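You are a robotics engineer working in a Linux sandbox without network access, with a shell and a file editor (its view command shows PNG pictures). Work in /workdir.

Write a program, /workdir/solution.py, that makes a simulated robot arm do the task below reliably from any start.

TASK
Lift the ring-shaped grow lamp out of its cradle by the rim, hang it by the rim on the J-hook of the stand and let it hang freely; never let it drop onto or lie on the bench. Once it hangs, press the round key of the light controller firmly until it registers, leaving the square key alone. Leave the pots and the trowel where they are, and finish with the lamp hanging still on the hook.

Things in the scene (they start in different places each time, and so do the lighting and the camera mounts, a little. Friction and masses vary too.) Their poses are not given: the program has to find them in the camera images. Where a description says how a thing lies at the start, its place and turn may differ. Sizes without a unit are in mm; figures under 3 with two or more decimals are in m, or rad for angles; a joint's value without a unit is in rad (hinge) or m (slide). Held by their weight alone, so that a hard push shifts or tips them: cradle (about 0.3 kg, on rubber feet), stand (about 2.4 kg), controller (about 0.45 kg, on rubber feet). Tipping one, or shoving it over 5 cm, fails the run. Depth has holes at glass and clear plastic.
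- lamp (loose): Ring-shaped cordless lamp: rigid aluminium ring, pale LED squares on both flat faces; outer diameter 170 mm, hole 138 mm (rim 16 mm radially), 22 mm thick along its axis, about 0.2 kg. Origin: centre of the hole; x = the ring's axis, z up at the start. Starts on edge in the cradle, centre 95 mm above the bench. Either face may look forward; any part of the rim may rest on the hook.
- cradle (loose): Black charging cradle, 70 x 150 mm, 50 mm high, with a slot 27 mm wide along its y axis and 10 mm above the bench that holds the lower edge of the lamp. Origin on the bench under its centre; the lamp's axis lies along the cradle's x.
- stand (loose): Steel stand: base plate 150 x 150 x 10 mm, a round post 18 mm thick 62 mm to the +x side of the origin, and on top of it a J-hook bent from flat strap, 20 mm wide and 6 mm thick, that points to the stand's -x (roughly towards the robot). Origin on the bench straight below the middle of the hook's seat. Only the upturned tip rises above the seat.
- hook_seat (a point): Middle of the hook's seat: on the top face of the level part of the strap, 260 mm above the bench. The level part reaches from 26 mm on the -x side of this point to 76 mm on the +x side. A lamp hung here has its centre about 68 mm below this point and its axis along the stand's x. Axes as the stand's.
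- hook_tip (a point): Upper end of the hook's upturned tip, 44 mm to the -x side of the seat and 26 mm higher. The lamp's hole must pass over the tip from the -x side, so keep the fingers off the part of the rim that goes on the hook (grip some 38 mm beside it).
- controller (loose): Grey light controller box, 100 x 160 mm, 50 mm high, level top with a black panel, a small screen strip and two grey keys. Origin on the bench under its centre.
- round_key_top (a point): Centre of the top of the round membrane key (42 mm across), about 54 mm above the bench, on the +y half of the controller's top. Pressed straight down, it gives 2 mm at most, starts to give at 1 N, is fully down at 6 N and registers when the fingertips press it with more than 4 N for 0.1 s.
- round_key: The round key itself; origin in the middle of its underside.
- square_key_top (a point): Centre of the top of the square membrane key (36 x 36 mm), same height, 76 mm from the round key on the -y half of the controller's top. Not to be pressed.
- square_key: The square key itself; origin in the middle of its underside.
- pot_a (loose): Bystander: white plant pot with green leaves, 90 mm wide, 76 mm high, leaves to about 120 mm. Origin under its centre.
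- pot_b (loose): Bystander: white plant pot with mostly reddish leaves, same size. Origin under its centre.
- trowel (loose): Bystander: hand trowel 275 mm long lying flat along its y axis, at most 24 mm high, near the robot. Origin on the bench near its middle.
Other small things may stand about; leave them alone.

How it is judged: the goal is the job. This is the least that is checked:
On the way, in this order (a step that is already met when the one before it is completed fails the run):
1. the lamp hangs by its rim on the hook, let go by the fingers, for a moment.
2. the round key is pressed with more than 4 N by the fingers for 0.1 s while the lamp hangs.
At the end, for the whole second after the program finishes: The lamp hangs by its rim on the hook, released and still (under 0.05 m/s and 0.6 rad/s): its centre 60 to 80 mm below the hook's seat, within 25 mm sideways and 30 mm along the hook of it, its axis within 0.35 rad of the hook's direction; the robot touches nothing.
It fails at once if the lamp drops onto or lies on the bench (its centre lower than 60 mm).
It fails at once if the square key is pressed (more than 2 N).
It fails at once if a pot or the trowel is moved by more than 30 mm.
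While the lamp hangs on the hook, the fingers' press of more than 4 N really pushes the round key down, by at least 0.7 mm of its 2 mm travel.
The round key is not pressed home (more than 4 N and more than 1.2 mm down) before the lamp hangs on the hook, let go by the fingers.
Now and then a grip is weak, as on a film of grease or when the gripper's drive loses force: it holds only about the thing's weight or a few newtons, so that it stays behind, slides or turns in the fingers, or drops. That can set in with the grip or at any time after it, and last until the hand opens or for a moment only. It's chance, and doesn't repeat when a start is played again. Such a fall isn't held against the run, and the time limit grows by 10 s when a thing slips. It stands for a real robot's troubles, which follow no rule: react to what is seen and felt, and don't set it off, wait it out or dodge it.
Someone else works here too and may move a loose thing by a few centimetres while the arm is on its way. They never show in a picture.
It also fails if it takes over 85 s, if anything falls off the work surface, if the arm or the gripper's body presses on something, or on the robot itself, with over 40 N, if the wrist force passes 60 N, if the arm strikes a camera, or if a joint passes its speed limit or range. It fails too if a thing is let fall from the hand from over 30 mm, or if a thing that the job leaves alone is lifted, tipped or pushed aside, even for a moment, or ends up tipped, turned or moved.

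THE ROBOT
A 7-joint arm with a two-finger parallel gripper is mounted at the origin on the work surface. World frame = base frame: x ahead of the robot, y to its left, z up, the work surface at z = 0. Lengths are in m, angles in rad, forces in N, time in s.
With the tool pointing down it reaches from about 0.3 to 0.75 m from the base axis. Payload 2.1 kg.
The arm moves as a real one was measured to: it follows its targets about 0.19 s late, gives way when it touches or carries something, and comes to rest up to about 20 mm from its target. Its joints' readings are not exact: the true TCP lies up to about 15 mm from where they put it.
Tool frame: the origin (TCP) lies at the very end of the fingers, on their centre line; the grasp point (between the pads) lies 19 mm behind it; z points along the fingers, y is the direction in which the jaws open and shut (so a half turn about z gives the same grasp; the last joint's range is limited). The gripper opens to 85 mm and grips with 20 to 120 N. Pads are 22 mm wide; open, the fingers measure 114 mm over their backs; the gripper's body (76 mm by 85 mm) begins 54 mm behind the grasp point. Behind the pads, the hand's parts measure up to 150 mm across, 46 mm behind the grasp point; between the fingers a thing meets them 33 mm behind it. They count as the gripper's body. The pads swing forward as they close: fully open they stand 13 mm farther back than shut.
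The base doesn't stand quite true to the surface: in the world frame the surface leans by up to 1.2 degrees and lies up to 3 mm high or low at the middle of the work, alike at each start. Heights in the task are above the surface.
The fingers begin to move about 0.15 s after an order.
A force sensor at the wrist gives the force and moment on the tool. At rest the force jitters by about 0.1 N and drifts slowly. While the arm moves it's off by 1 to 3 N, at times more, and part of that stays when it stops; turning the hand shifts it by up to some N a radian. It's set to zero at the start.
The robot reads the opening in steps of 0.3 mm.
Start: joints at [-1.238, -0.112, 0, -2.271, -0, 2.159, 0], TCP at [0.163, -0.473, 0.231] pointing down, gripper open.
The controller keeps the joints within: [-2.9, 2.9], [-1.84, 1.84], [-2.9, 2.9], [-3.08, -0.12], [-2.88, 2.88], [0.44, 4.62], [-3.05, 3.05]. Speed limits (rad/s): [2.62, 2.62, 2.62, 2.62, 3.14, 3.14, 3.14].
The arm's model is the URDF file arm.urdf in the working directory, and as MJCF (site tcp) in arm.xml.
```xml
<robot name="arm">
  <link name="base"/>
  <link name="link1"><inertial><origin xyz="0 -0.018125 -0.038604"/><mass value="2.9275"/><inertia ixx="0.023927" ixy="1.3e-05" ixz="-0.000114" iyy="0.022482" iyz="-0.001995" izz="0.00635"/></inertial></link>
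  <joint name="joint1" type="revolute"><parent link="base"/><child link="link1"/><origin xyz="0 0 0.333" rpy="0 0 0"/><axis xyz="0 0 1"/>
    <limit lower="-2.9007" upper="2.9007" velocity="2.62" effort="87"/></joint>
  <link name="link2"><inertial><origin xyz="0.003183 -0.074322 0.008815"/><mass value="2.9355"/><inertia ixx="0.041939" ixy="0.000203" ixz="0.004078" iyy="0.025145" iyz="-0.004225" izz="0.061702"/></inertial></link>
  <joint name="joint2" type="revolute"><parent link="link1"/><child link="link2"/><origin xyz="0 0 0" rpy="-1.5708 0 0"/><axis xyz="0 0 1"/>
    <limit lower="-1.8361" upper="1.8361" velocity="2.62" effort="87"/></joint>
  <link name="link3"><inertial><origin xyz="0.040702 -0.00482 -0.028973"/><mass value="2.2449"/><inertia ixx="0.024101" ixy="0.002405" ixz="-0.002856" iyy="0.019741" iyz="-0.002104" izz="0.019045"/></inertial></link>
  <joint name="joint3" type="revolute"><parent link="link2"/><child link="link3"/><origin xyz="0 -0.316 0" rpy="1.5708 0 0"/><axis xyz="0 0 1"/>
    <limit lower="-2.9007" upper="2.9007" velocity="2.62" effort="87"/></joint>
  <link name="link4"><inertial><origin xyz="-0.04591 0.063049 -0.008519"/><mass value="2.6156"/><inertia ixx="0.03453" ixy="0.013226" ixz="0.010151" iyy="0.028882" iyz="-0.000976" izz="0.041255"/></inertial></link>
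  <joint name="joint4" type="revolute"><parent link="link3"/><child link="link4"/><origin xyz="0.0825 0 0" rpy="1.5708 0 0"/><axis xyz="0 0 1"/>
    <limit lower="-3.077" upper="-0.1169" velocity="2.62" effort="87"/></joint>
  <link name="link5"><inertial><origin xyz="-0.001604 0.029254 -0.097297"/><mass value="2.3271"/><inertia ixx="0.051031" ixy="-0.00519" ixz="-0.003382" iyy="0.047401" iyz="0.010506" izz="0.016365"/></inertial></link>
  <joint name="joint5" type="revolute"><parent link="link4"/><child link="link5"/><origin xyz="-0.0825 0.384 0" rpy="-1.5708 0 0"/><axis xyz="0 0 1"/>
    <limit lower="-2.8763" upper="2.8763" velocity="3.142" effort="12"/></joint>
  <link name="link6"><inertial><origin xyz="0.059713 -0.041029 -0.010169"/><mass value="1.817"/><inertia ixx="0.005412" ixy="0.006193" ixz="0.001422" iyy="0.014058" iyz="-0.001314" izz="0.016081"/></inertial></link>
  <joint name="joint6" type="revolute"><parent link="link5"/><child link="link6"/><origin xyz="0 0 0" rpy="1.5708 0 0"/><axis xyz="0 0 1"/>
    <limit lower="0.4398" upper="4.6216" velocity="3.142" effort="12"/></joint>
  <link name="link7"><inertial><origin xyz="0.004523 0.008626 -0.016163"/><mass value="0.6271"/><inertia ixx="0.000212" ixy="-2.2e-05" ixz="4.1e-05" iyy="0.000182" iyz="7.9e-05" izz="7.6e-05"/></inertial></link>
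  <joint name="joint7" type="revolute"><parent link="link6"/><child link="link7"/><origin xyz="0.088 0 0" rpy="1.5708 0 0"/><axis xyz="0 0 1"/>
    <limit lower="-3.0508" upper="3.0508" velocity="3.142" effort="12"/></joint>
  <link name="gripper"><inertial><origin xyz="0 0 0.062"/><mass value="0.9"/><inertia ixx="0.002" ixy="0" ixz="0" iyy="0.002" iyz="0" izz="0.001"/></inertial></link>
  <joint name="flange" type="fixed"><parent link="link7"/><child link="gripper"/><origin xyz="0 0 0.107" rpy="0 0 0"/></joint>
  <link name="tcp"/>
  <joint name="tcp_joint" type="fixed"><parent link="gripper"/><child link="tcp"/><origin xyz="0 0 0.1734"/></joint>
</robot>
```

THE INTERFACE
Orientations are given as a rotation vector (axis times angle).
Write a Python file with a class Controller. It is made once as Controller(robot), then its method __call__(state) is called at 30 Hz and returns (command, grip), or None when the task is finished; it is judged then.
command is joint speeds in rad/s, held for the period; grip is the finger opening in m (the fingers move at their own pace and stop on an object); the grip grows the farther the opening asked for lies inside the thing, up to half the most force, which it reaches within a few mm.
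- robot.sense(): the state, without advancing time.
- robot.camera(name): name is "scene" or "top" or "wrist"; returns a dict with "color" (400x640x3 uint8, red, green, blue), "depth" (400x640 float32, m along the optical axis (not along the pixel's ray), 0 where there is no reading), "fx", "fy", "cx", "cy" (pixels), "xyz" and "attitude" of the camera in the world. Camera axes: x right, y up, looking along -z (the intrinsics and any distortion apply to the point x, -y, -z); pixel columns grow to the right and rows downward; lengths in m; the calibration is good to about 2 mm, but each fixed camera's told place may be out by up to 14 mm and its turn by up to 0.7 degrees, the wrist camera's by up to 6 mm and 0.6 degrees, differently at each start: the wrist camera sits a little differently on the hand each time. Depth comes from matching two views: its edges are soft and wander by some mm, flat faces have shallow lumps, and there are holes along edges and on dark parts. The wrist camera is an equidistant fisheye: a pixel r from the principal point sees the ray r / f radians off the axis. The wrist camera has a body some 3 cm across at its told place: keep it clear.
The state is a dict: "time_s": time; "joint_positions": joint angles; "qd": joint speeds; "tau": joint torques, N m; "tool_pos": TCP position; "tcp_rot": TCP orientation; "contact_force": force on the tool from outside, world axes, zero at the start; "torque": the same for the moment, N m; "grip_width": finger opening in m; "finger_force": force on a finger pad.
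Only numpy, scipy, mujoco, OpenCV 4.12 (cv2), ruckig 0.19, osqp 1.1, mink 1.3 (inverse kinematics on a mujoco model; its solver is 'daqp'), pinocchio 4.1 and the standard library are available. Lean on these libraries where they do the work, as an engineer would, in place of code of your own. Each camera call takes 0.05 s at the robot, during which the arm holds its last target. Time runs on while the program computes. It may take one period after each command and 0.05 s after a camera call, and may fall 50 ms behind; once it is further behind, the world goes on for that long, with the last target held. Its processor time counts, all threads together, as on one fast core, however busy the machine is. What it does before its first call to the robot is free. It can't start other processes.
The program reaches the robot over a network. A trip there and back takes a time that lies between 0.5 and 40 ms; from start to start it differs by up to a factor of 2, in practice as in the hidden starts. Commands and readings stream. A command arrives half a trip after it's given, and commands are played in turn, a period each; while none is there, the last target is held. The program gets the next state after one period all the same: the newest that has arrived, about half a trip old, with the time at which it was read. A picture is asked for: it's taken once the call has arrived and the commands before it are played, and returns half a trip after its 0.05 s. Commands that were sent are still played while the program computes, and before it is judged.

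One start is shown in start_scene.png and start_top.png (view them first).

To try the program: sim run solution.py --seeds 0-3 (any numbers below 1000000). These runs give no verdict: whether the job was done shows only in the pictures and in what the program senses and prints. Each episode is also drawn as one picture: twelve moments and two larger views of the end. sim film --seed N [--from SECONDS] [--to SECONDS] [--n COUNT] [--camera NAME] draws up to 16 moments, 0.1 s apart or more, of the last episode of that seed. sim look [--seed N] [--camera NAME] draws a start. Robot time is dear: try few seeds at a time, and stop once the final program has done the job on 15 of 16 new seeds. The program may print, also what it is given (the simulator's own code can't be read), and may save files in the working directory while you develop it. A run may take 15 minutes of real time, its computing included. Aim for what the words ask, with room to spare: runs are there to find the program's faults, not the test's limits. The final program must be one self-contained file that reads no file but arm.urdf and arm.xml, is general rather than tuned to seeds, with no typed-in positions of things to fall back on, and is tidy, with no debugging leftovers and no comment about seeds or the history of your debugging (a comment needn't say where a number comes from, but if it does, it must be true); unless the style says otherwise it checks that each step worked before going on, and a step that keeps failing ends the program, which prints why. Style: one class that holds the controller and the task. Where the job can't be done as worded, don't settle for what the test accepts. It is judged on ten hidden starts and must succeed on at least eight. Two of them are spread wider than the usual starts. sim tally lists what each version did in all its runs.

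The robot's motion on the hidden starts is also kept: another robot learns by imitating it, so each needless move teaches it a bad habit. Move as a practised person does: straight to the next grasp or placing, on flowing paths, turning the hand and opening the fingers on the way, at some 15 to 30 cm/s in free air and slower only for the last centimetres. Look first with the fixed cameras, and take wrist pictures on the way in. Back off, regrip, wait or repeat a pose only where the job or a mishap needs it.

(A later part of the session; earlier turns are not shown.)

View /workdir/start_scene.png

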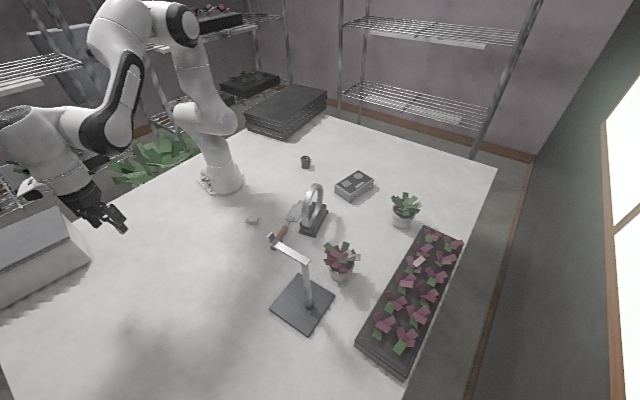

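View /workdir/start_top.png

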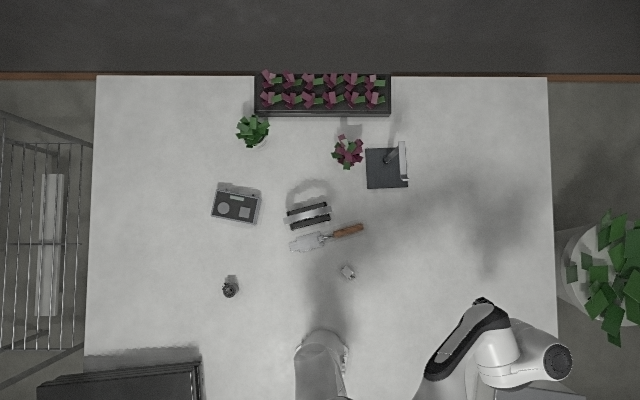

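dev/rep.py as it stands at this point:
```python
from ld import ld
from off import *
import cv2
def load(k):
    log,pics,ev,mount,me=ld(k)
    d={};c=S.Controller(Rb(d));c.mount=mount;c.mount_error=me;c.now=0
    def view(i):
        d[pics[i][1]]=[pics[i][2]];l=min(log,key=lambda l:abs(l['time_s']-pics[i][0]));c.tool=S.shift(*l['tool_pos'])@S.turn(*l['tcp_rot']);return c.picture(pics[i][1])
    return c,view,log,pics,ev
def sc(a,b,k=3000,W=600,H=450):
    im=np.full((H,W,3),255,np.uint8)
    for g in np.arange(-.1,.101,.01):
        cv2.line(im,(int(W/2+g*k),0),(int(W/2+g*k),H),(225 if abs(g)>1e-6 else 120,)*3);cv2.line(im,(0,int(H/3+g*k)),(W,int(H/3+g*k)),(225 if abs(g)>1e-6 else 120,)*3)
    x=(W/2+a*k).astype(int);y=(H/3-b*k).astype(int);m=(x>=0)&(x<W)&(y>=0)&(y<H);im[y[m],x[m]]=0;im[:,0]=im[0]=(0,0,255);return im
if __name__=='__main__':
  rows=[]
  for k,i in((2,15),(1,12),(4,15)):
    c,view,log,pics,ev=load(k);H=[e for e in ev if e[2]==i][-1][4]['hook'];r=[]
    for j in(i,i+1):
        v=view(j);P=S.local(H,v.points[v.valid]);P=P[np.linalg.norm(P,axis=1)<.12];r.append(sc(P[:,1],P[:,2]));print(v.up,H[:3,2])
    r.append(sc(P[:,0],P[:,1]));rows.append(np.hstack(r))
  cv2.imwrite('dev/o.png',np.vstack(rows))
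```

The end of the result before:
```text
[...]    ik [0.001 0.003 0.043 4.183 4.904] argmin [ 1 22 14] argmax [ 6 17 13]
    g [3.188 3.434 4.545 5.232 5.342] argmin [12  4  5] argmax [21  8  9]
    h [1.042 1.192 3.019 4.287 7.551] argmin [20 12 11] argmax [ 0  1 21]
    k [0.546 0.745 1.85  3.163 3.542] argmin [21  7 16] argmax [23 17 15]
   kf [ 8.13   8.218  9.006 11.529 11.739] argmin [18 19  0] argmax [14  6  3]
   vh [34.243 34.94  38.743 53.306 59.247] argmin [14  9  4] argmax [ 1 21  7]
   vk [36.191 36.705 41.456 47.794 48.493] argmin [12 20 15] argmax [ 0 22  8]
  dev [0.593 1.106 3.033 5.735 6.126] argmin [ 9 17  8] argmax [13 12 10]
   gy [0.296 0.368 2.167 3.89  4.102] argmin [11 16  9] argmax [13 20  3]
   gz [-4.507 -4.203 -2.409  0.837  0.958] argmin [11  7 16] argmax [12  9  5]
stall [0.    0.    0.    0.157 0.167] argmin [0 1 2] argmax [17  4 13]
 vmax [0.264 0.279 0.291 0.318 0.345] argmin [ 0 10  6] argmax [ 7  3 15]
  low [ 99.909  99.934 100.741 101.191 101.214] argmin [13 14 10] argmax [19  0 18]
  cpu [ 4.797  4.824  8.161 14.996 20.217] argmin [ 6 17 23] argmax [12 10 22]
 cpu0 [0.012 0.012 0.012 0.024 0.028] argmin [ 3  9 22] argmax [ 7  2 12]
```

```bash
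cd /workdir && md5sum solution.py && sim run solution.py --seeds 104-107
```

```text
d478178aa842be230301ac3fd57b63eb  solution.py
seed 104: ran (19.84 s, 0.05 s of it while the program computed)
  peaks (forces smoothed over 0.04 s; joint_speed as a share of its limit): {'wrist_N': 9.12, 'joint_speed': 0.42}
  printed:
    Done: the round key was pressed and the lamp hangs still on the hook.
seed 105: ran (18.72 s, 0.06 s of it while the program computed)
  peaks (forces smoothed over 0.04 s; joint_speed as a share of its limit): {'wrist_N': 11.24, 'joint_speed': 0.42}
  printed:
    Done: the round key was pressed and the lamp hangs still on the hook.
seed 106: ran (16.97 s, 0.06 s of it while the program computed)
  peaks (forces smoothed over 0.04 s; joint_speed as a share of its limit): {'wrist_N': 11.29, 'joint_speed': 0.33}
  printed:
    Done: the round key was pressed and the lamp hangs still on the hook.
seed 107: ran (14.96 s, 0.06 s of it while the program computed)
  peaks (forces smoothed over 0.04 s; joint_speed as a share of its limit): {'wrist_N': 9.15, 'joint_speed': 0.41}
  printed:
    Done: the round key was pressed and the lamp hangs still on the hook.
seed 104 drawn, picture: /workdir/pics/film_39_104.png
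seed 105 drawn, picture: /workdir/pics/film_39_105.png
seed 106 drawn, picture: /workdir/pics/film_39_106.png
seed 107 drawn, picture: /workdir/pics/film_39_107.png
4 run
```

View /workdir/pics/film_39_104.png

View /workdir/pics/film_39_105.png

View /workdir/pics/film_39_106.png

View /workdir/pics/film_39_107.png

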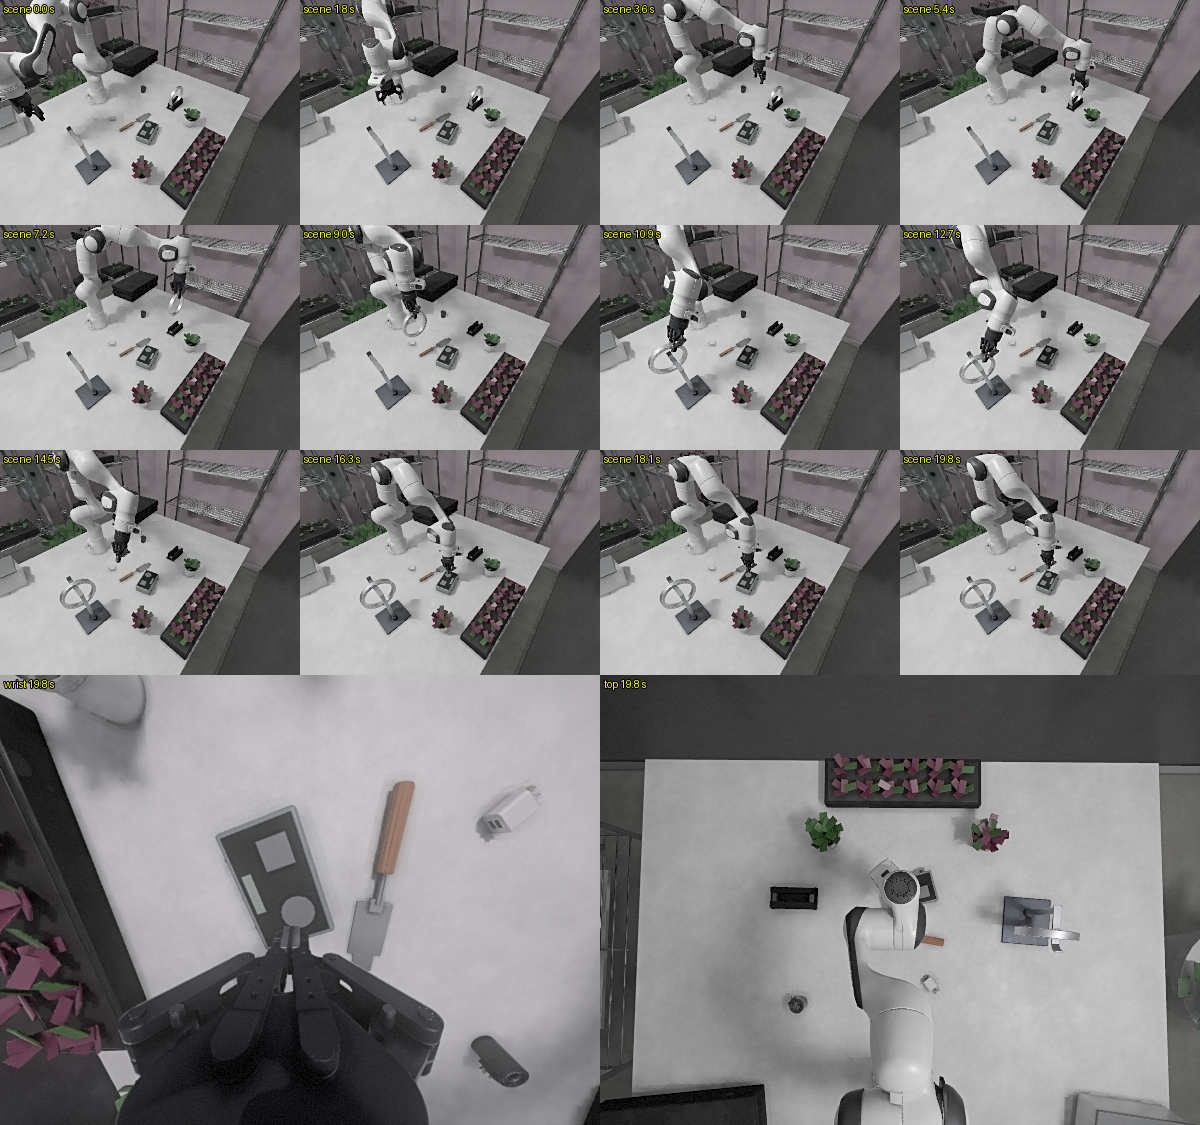

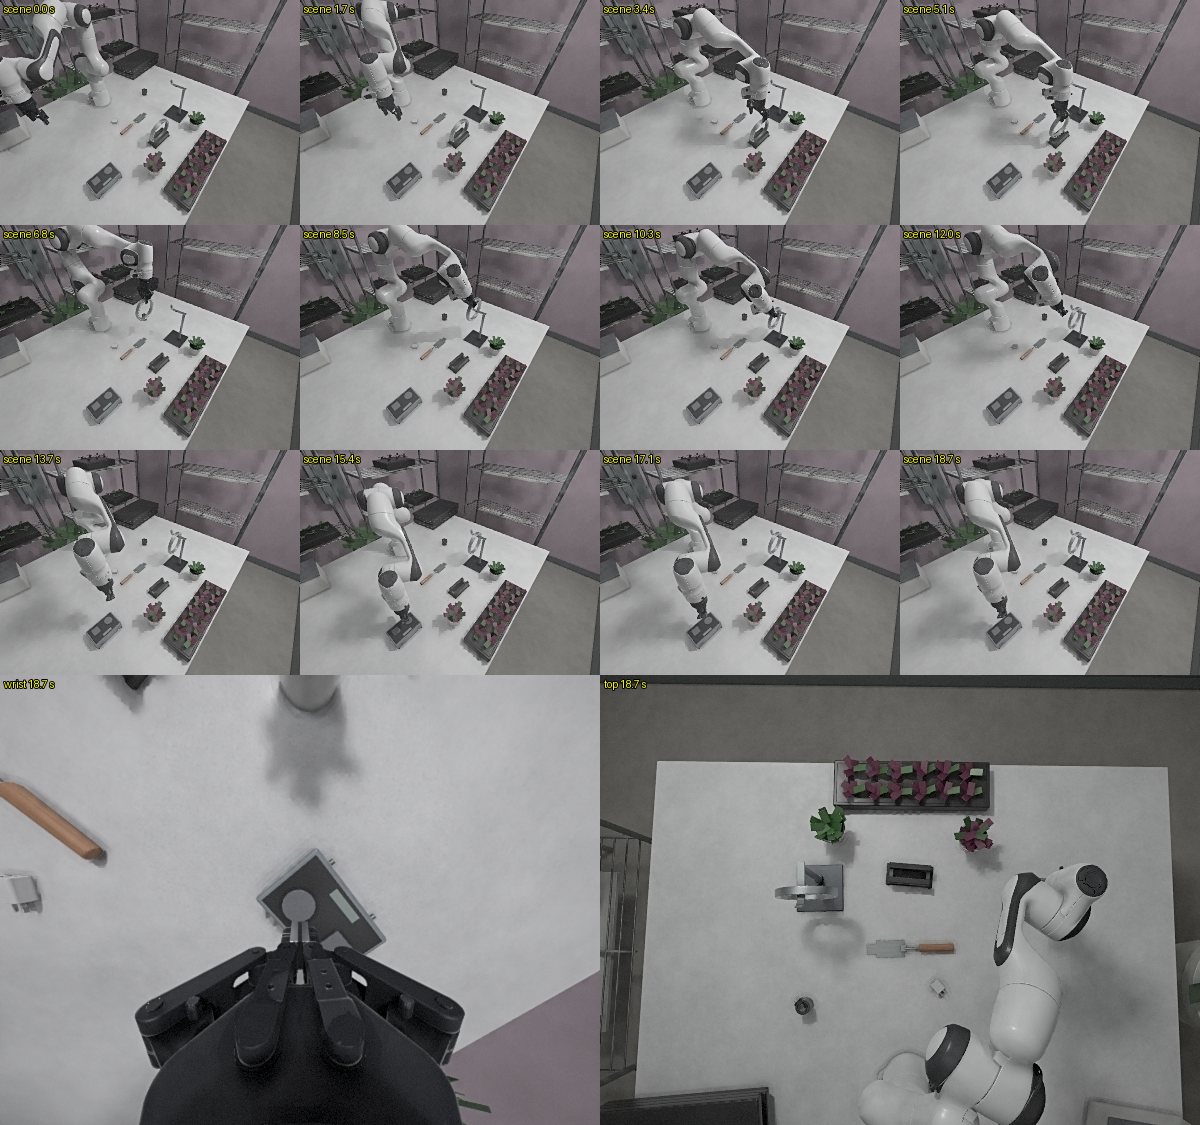

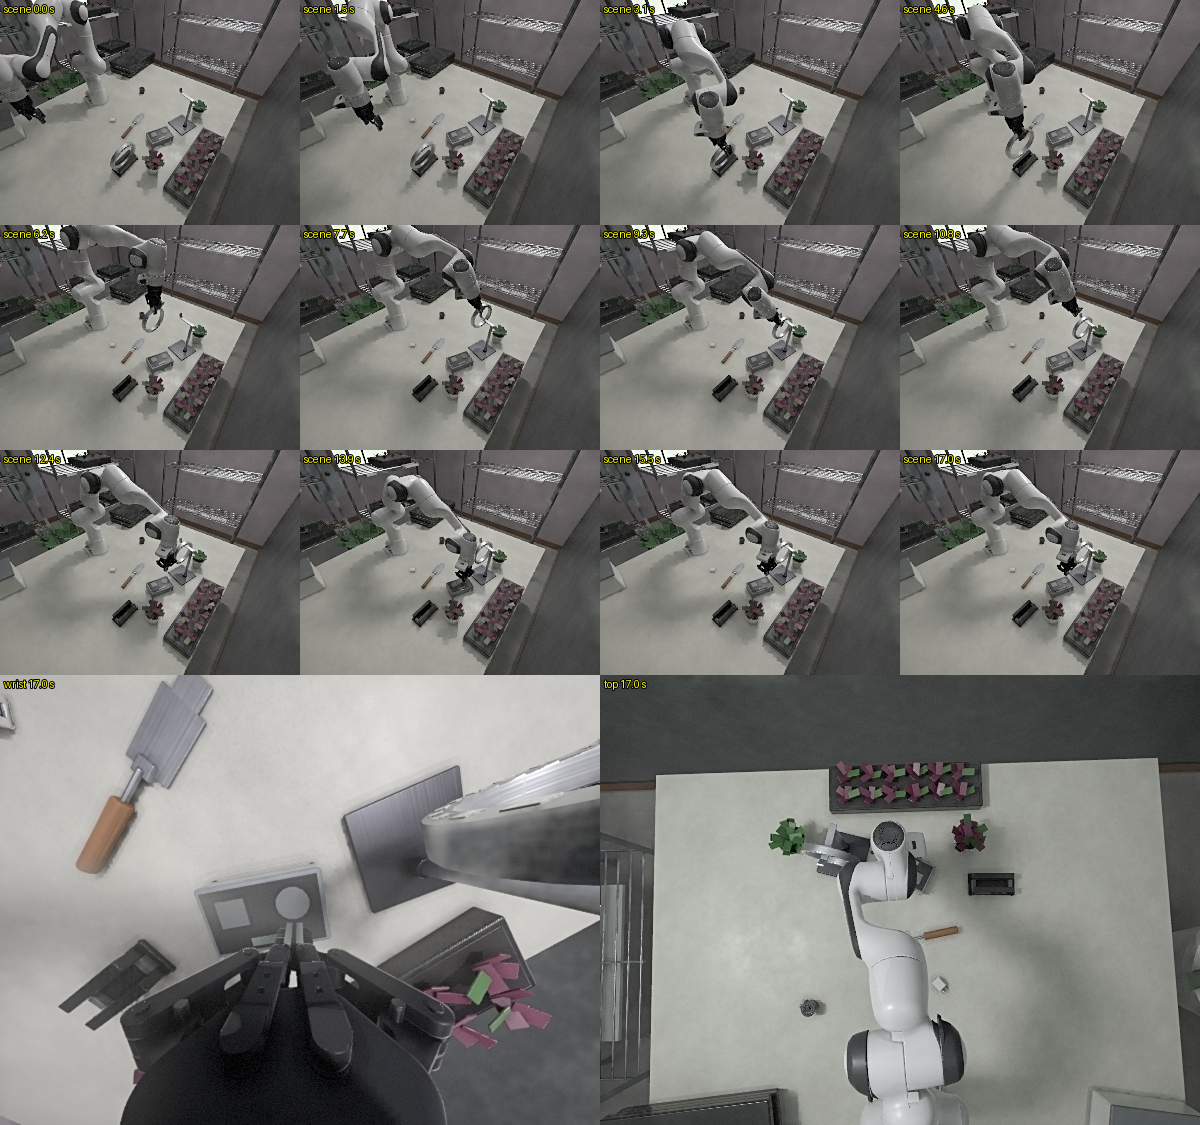

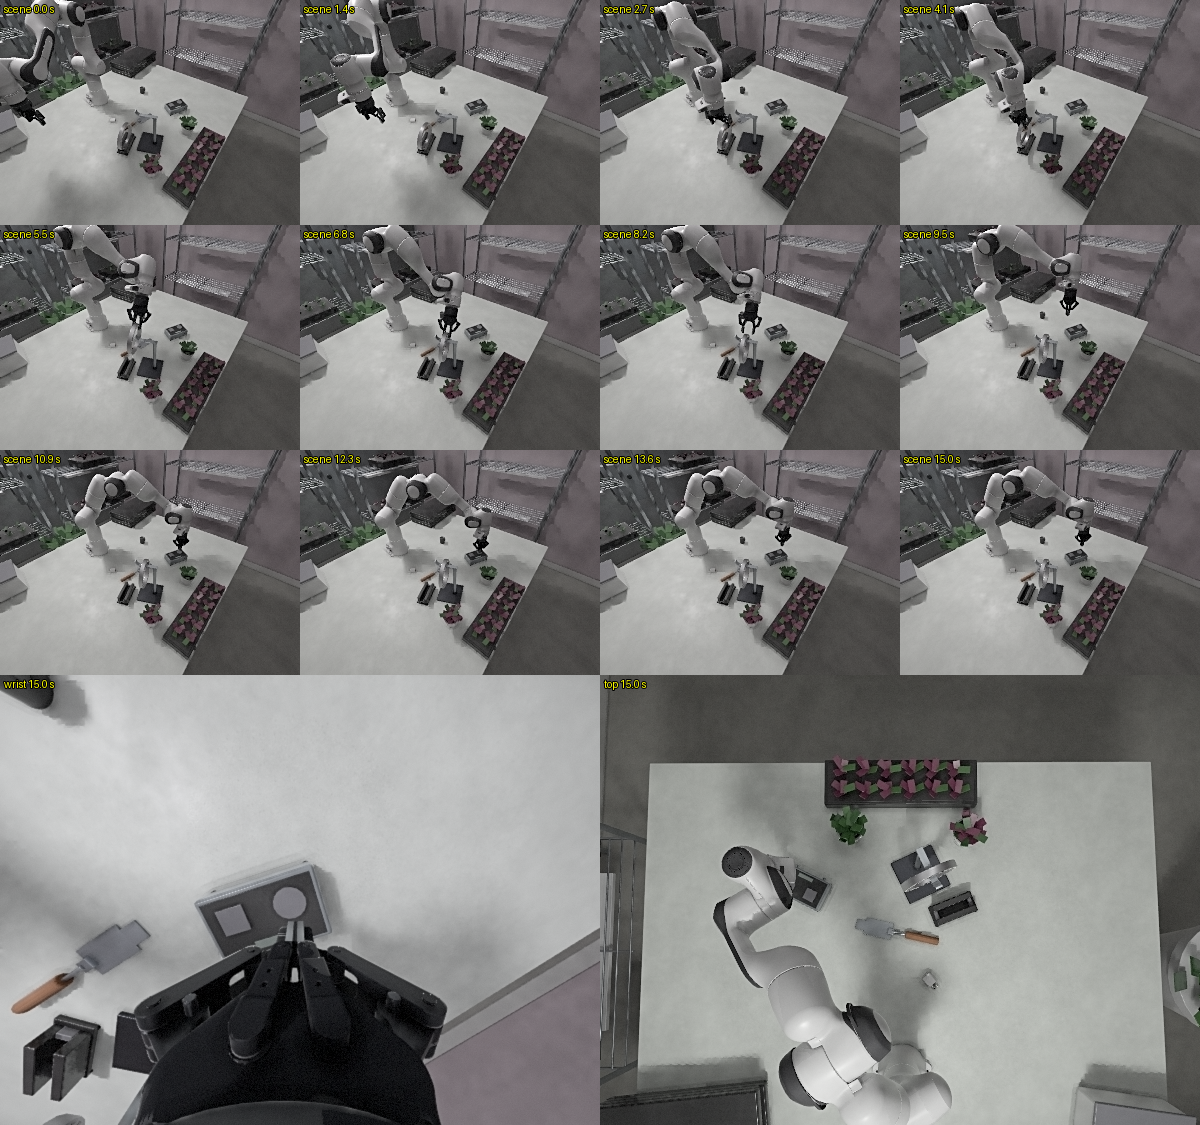

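```bash
cd /workdir && sim film --seed 106 --from 11.5 --to 16 --n 12 --camera wrist; sim run solution.py --seeds 108-111
```

```text
picture: /workdir/pics/part_3_106.png
seed 108: ran (15.41 s, 0.05 s of it while the program computed)
  peaks (forces smoothed over 0.04 s; joint_speed as a share of its limit): {'wrist_N': 8.83, 'joint_speed': 0.39}; upsets: ['stand was moved 27 mm at 7.0 s']
  printed:
    Done: the round key was pressed and the lamp hangs still on the hook.
seed 109: ran (16.71 s)
  peaks (forces smoothed over 0.04 s; joint_speed as a share of its limit): {'wrist_N': 9.84, 'joint_speed': 0.37}
  printed:
    Done: the round key was pressed and the lamp hangs still on the hook.
seed 110: ran (16.82 s)
  peaks (forces smoothed over 0.04 s; joint_speed as a share of its limit): {'wrist_N': 9.23, 'joint_speed': 0.35}
  printed:
    Done: the round key was pressed and the lamp hangs still on the hook.
seed 111: ran (15.89 s)
  peaks (forces smoothed over 0.04 s; joint_speed as a share of its limit): {'wrist_N': 10.0, 'joint_speed': 0.33}
  printed:
    Done: the round key was pressed and the lamp hangs still on the hook.
seed 108 drawn, picture: /workdir/pics/film_43_108.png
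seed 109 drawn, picture: /workdir/pics/film_43_109.png
seed 110 drawn, picture: /workdir/pics/film_43_110.png
seed 111 drawn, picture: /workdir/pics/film_43_111.png
4 run
```

View /workdir/pics/part_3_106.png

View /workdir/pics/film_43_108.png

View /workdir/pics/film_43_109.png

View /workdir/pics/film_43_110.png

View /workdir/pics/film_43_111.png

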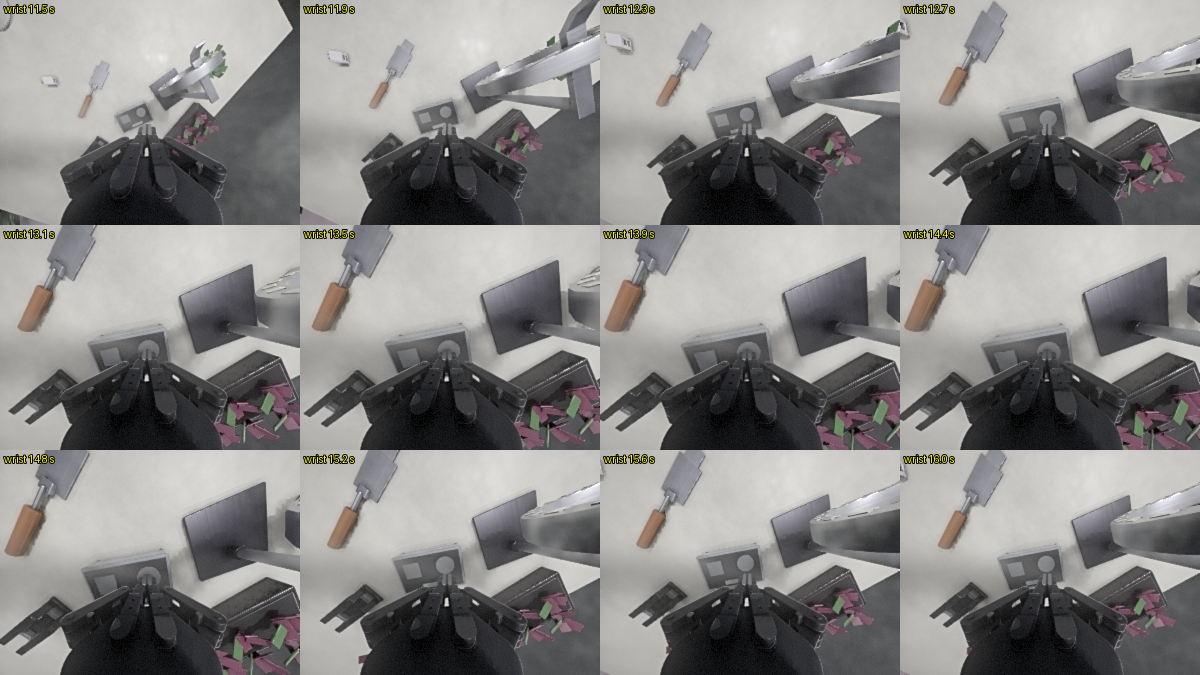

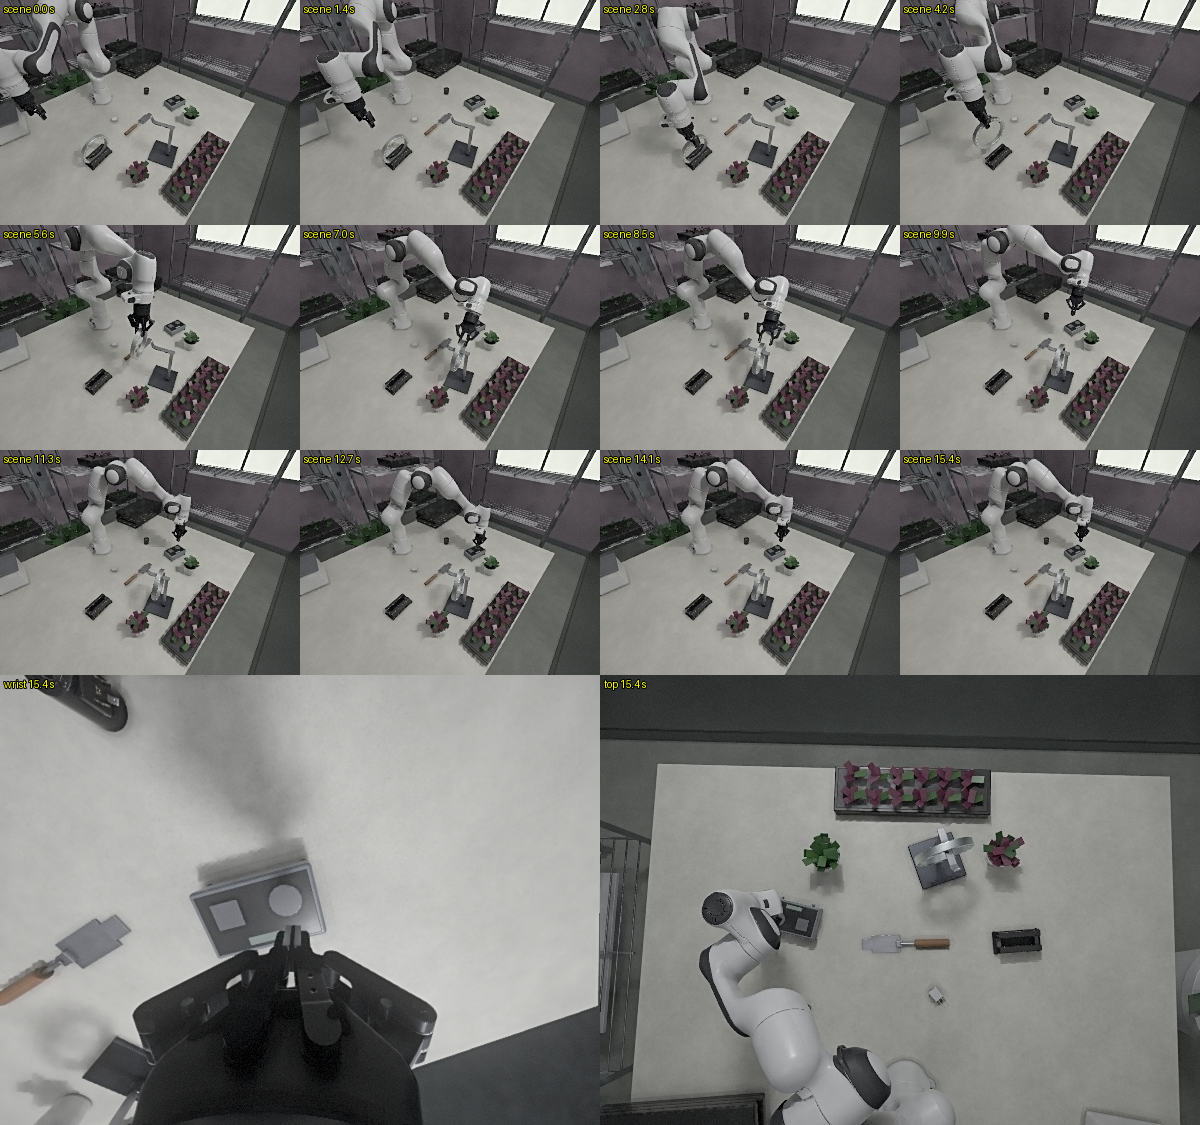

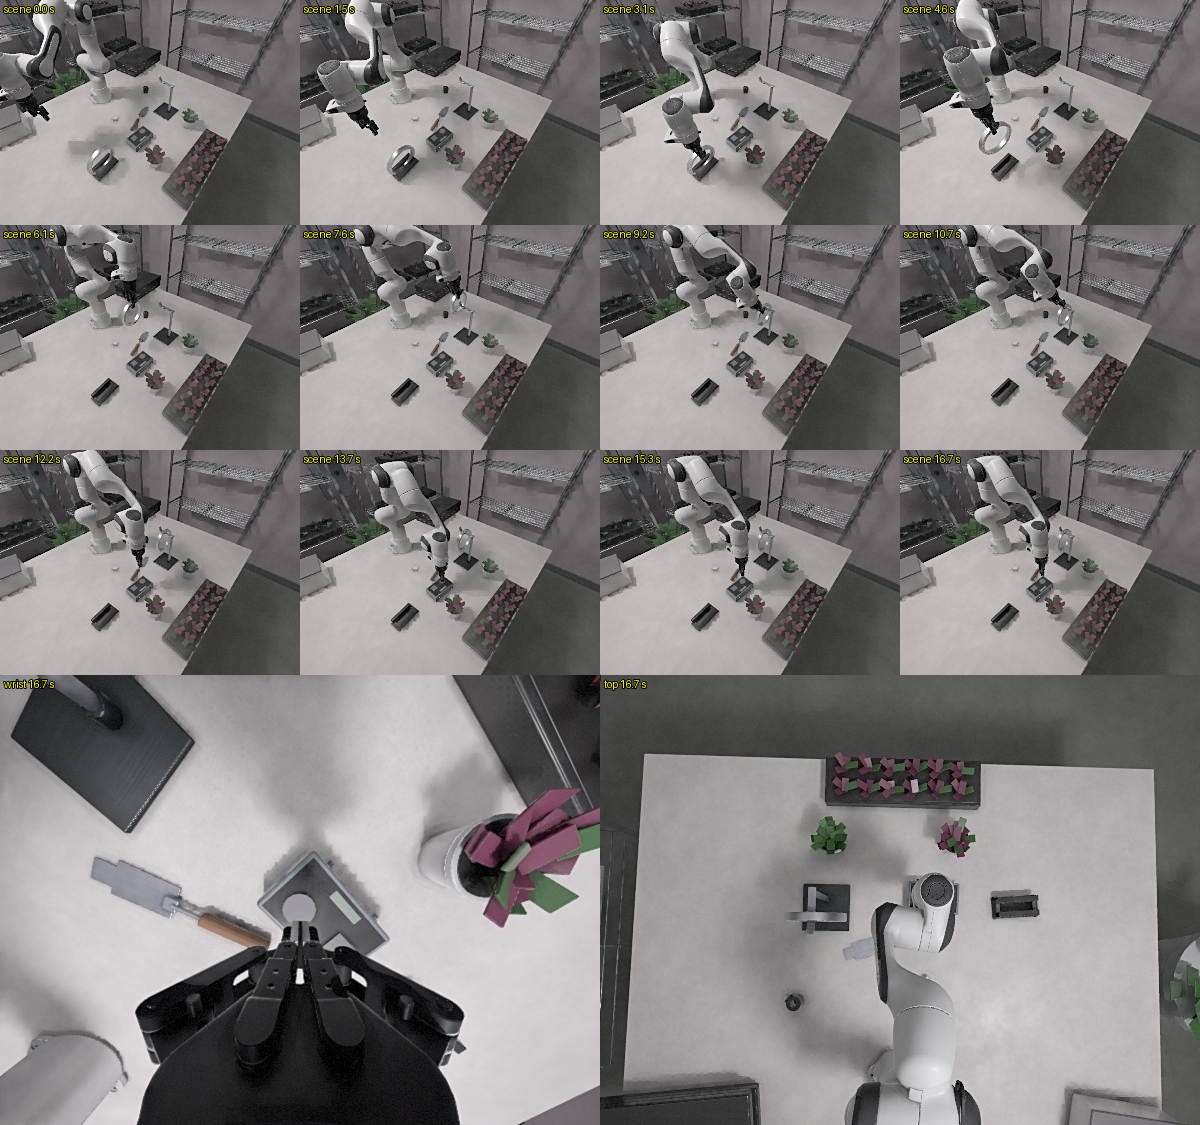

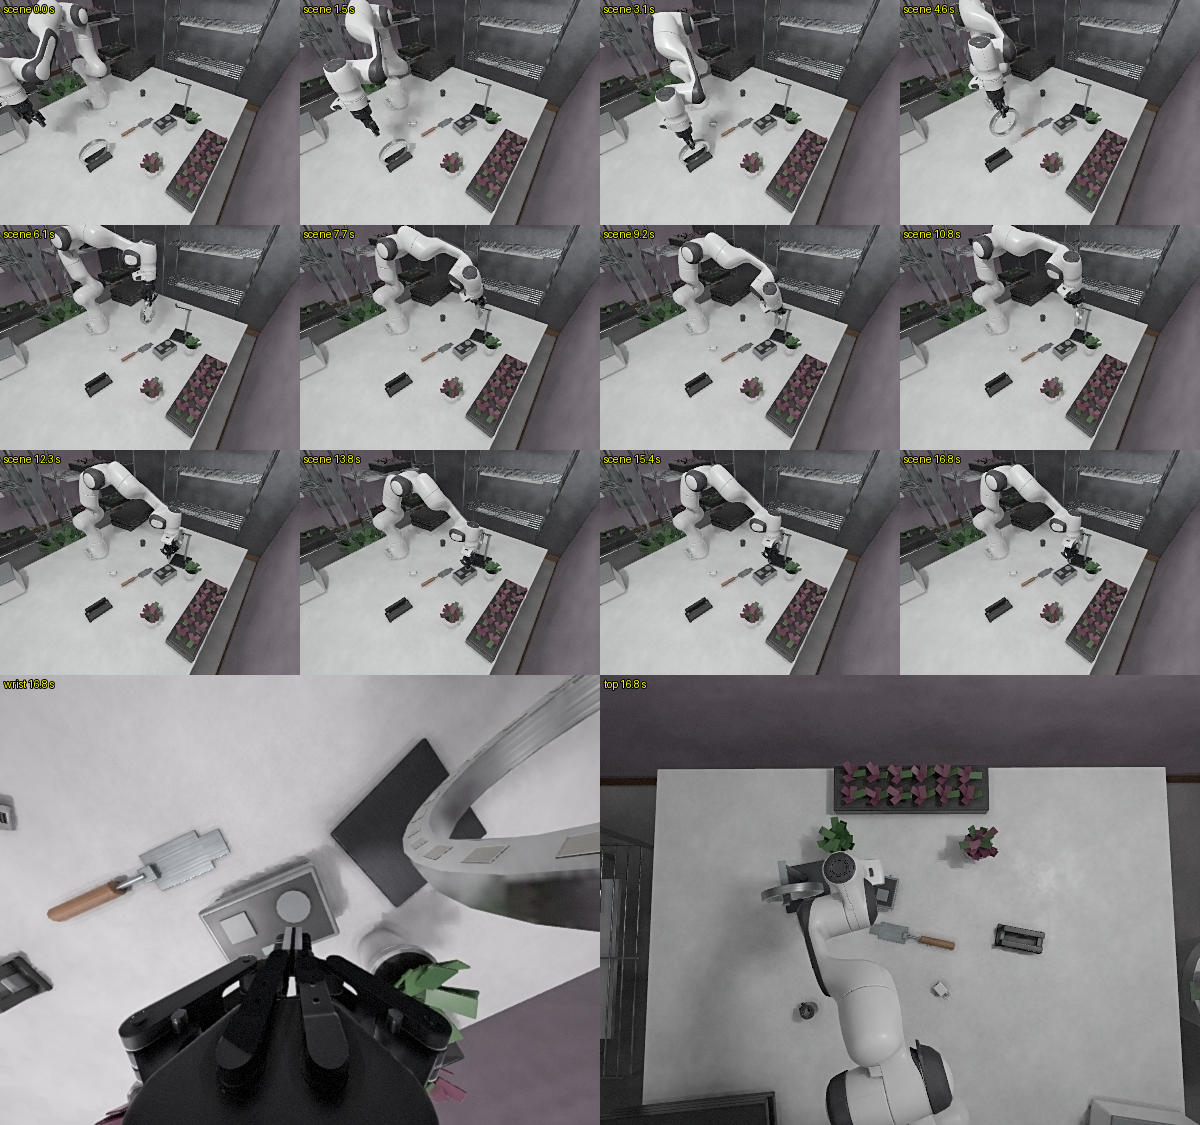

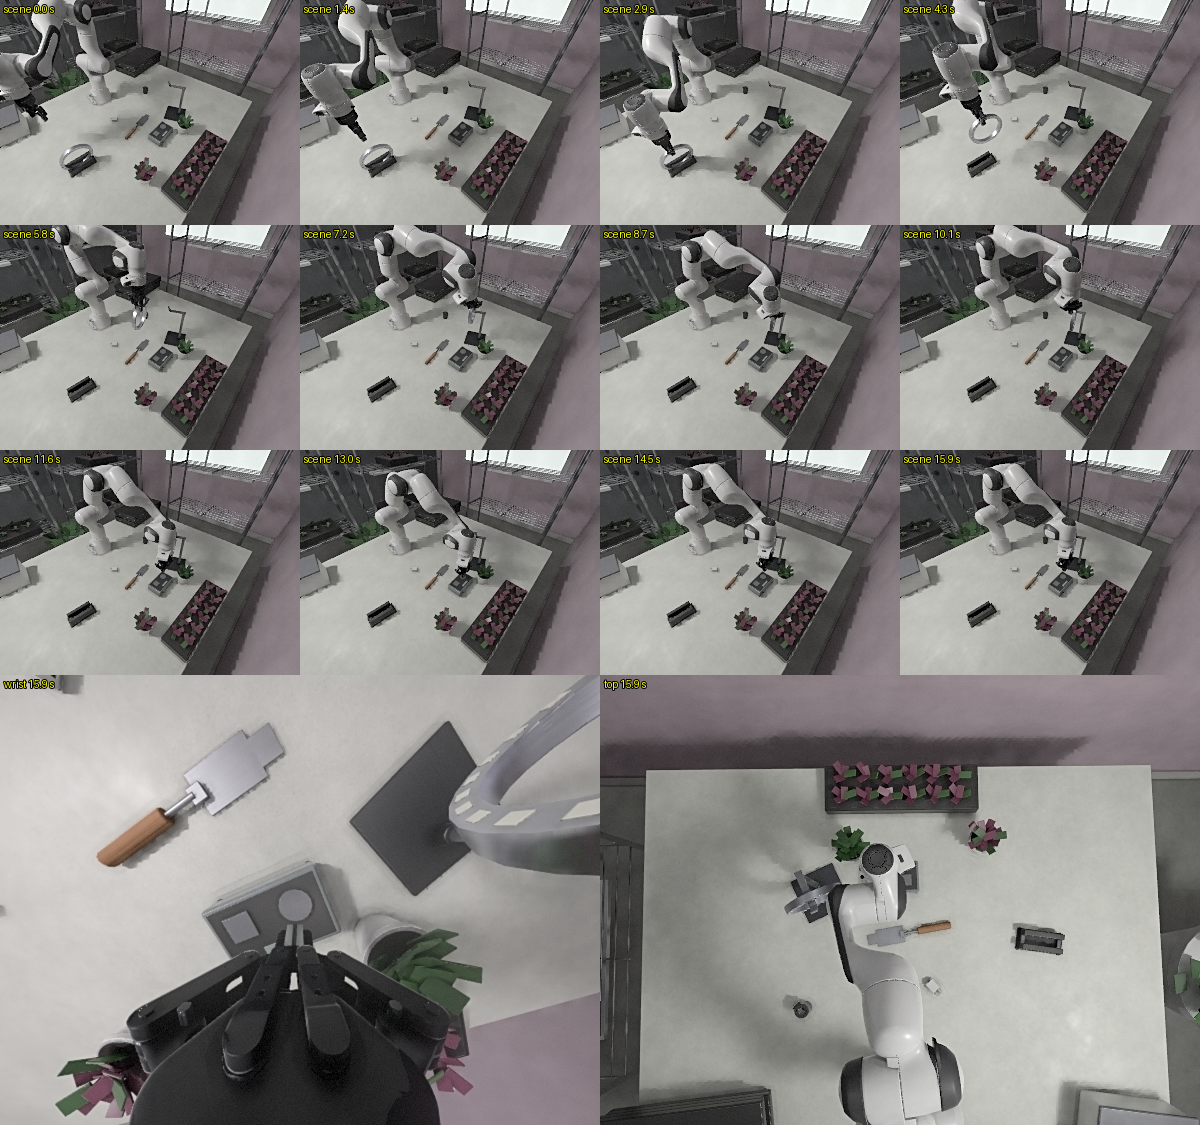

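```bash
cd /workdir && sim film --seed 108 --from 6.2 --to 9.2 --n 12 --camera wrist; python -c "
import cv2,numpy as np
a=cv2.imread('pics/film_43_108.png')[810:900,895:995];b=cv2.imread('pics/film_39_107.png')[830:920,875:975]
cv2.imwrite('dev/o.png',cv2.resize(np.hstack([a,b]),None,fx=7,fy=7,interpolation=cv2.INTER_CUBIC))"
```

```text
picture: /workdir/pics/part_4_108.png
```

View /workdir/pics/part_4_108.png

View /workdir/dev/o.png

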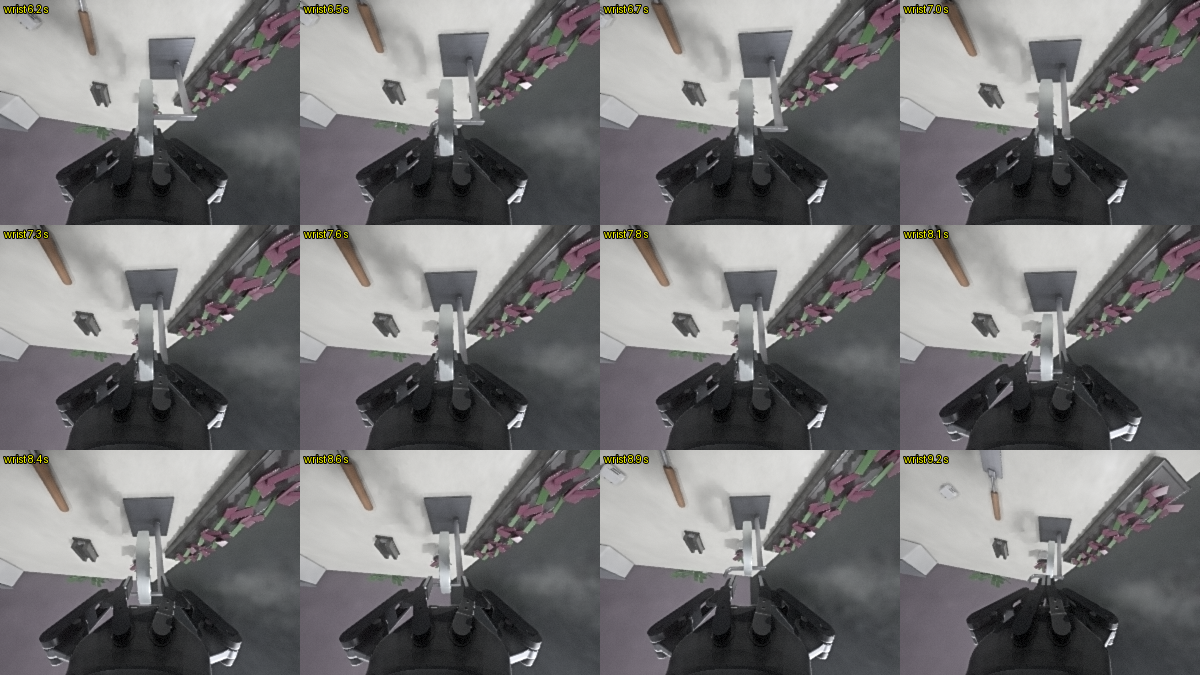

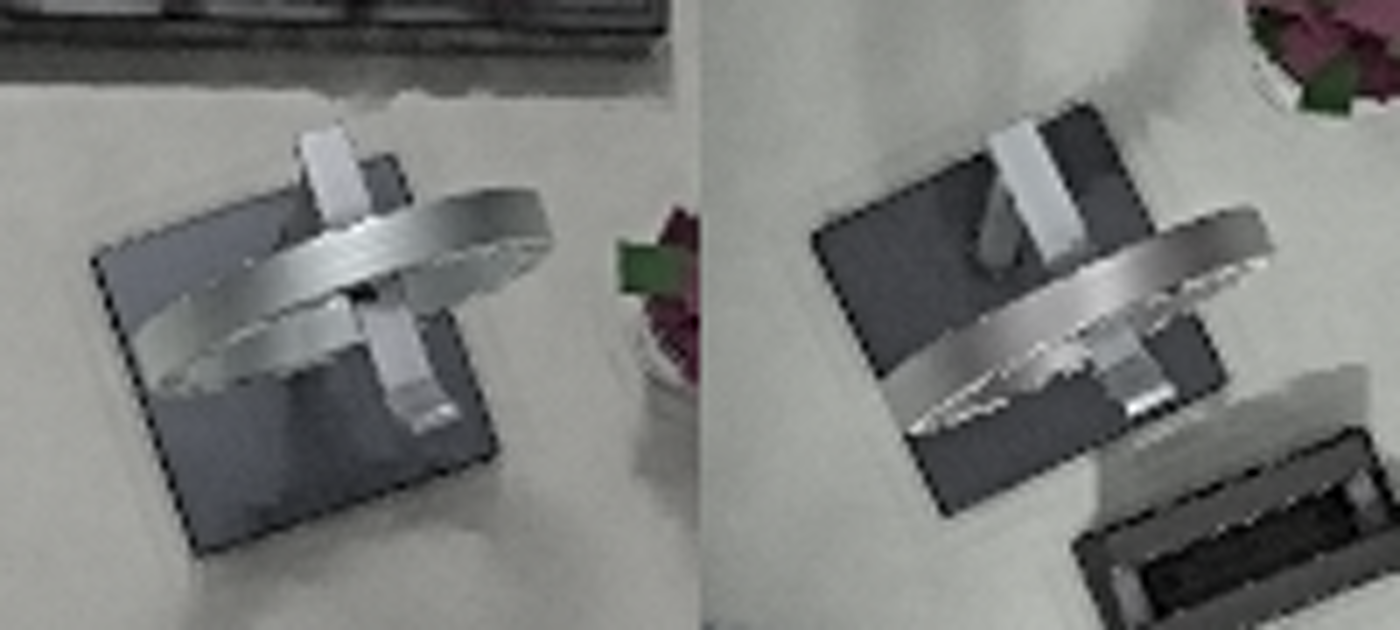

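```bash
cd /workdir && cat dev/tail.py; cat > dev/d6.py <<'E'
from rep import *
for k in (1,2,3,4,6,7,8,9,10,12,13,14,15,16,17):
    try: c,view,log,pics,ev=load(k)
    except Exception as e: print(k,e);continue
    for i,e in enumerate(ev):
        if e[1]=='see_hanging_lamp':
            p=[x for x in ev[:i] if x[1]=='see_hook'][-1][4]
            v=view(e[2]);l,s=S.fit_ring(v,p['lamp'],0.012,lowest=0.09)
            print(k,(S.local(p['hook'],p['lamp'][:3,3])*1e3).round(1),'after',(S.local(p['hook'],l[:3,3])*1e3).round(1),round(s,2))
E
python dev/d6.py
```

```text


import os, pickle, time, traceback
Base = Controller
class Controller(Base):
    def __init__(s, robot):
        super().__init__(robot); s._log=[]; s._pics=[]; s._ev=[]; s._last=None
        for n in [n for n in dir(Base) if n.startswith('see_')]:
            def w(view,*a,n=n,f=getattr(s,n)):
                t=time.process_time();r=f(view,*a)
                s._ev.append((s.now,n,len(s._pics)-1,time.process_time()-t,{k:np.array(getattr(s,k)) for k in('lamp','hook','key','hold') if getattr(s,k) is not None},s.hung))
                return r
            setattr(s,n,w)
        s.see={k:getattr(s,'see_'+k) for k in s.see}
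    def picture(s,name):
        v=super().picture(name);s._pics.append((s.now,name,v.shot));return v
    def __call__(s,st):
        t=time.process_time()
        try: r=super().__call__(st)
        except Exception: traceback.print_exc(); print(traceback.format_exc()); r=None
        g=s.steps;ph=[]
        while g is not None and g.gi_frame is not None:
            ph.append('%s:%d'%(g.gi_code.co_name,g.gi_frame.f_lineno));g=g.gi_yieldfrom
        s._log.append(dict(st,q=s.arm.q.copy(),p=np.array(s.motion.current_position),trim=s.trim.copy(),grip=s.grip,ph=ph,cpu=time.process_time()-t,cmd=r and r[0]))
        if r is None:
            if not os.environ.get('NOFIN'):
                for _ in range(3): s._pics.append((s.robot.sense()['time_s'],'scene',s.robot.camera('scene')))
        if r is None or len(s._log)%FLUSH==0:
            if not hasattr(s,'_k'): s._k=len([f for f in os.listdir('data') if f.startswith('run')]);print('log',s._k)
            pickle.dump((s._log,[(t_,n_,dict(c,depth=np.uint16(c['depth'].clip(0,6)*1e4),color=cv2.imencode('.jpg',c['color'],[1,95])[1])) for t_,n_,c in s._pics[-70:]],s._ev,s.mount,s.mount_error),open('data/run%d.pkl'%s._k,'wb'))
        return r
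FLUSH=100000
1 [  2.6  -9.3 -67.2] after [  7.4   4.  -67.3] 0.21
2 [  6.9  -7.3 -67.8] after [  4.4   0.2 -67.8] 0.25
3 [ -4.1  -9.2 -67.6] after [ -0.9   3.9 -67.8] 0.29
4 [ -1.6   1.9 -72.2] after [ -2.1   5.4 -72.7] 0.33
6 [ -0.8  -2.9 -68.6] after [  3.1  -2.4 -68.4] 0.25
7 [  2.3  -2.4 -68.8] after [  5.2  -1.8 -68.4] 0.25
8 [ -2.8   1.5 -68.9] after [ -0.2   1.7 -68.6] 0.29
9 [  1.6   0.4 -67.6] after [  0.7   1.2 -67.5] 0.29
10 [  2.6   1.  -68.2] after [  5.1   0.9 -68.1] 0.67
12 pickle data was truncated
13 [  0.7  11.1 -67.1] after [ -0.1  -1.8 -68.5] 0.25
14 [  3.4  -4.3 -68.1] after [  3.2  -1.8 -68.1] 0.29
16 [ -1.5   0.1 -68.6] after [ -1.    1.5 -68.7] 0.33
17 [  0.8   2.1 -68.7] after [  2.6   1.6 -68.6] 0.33
```

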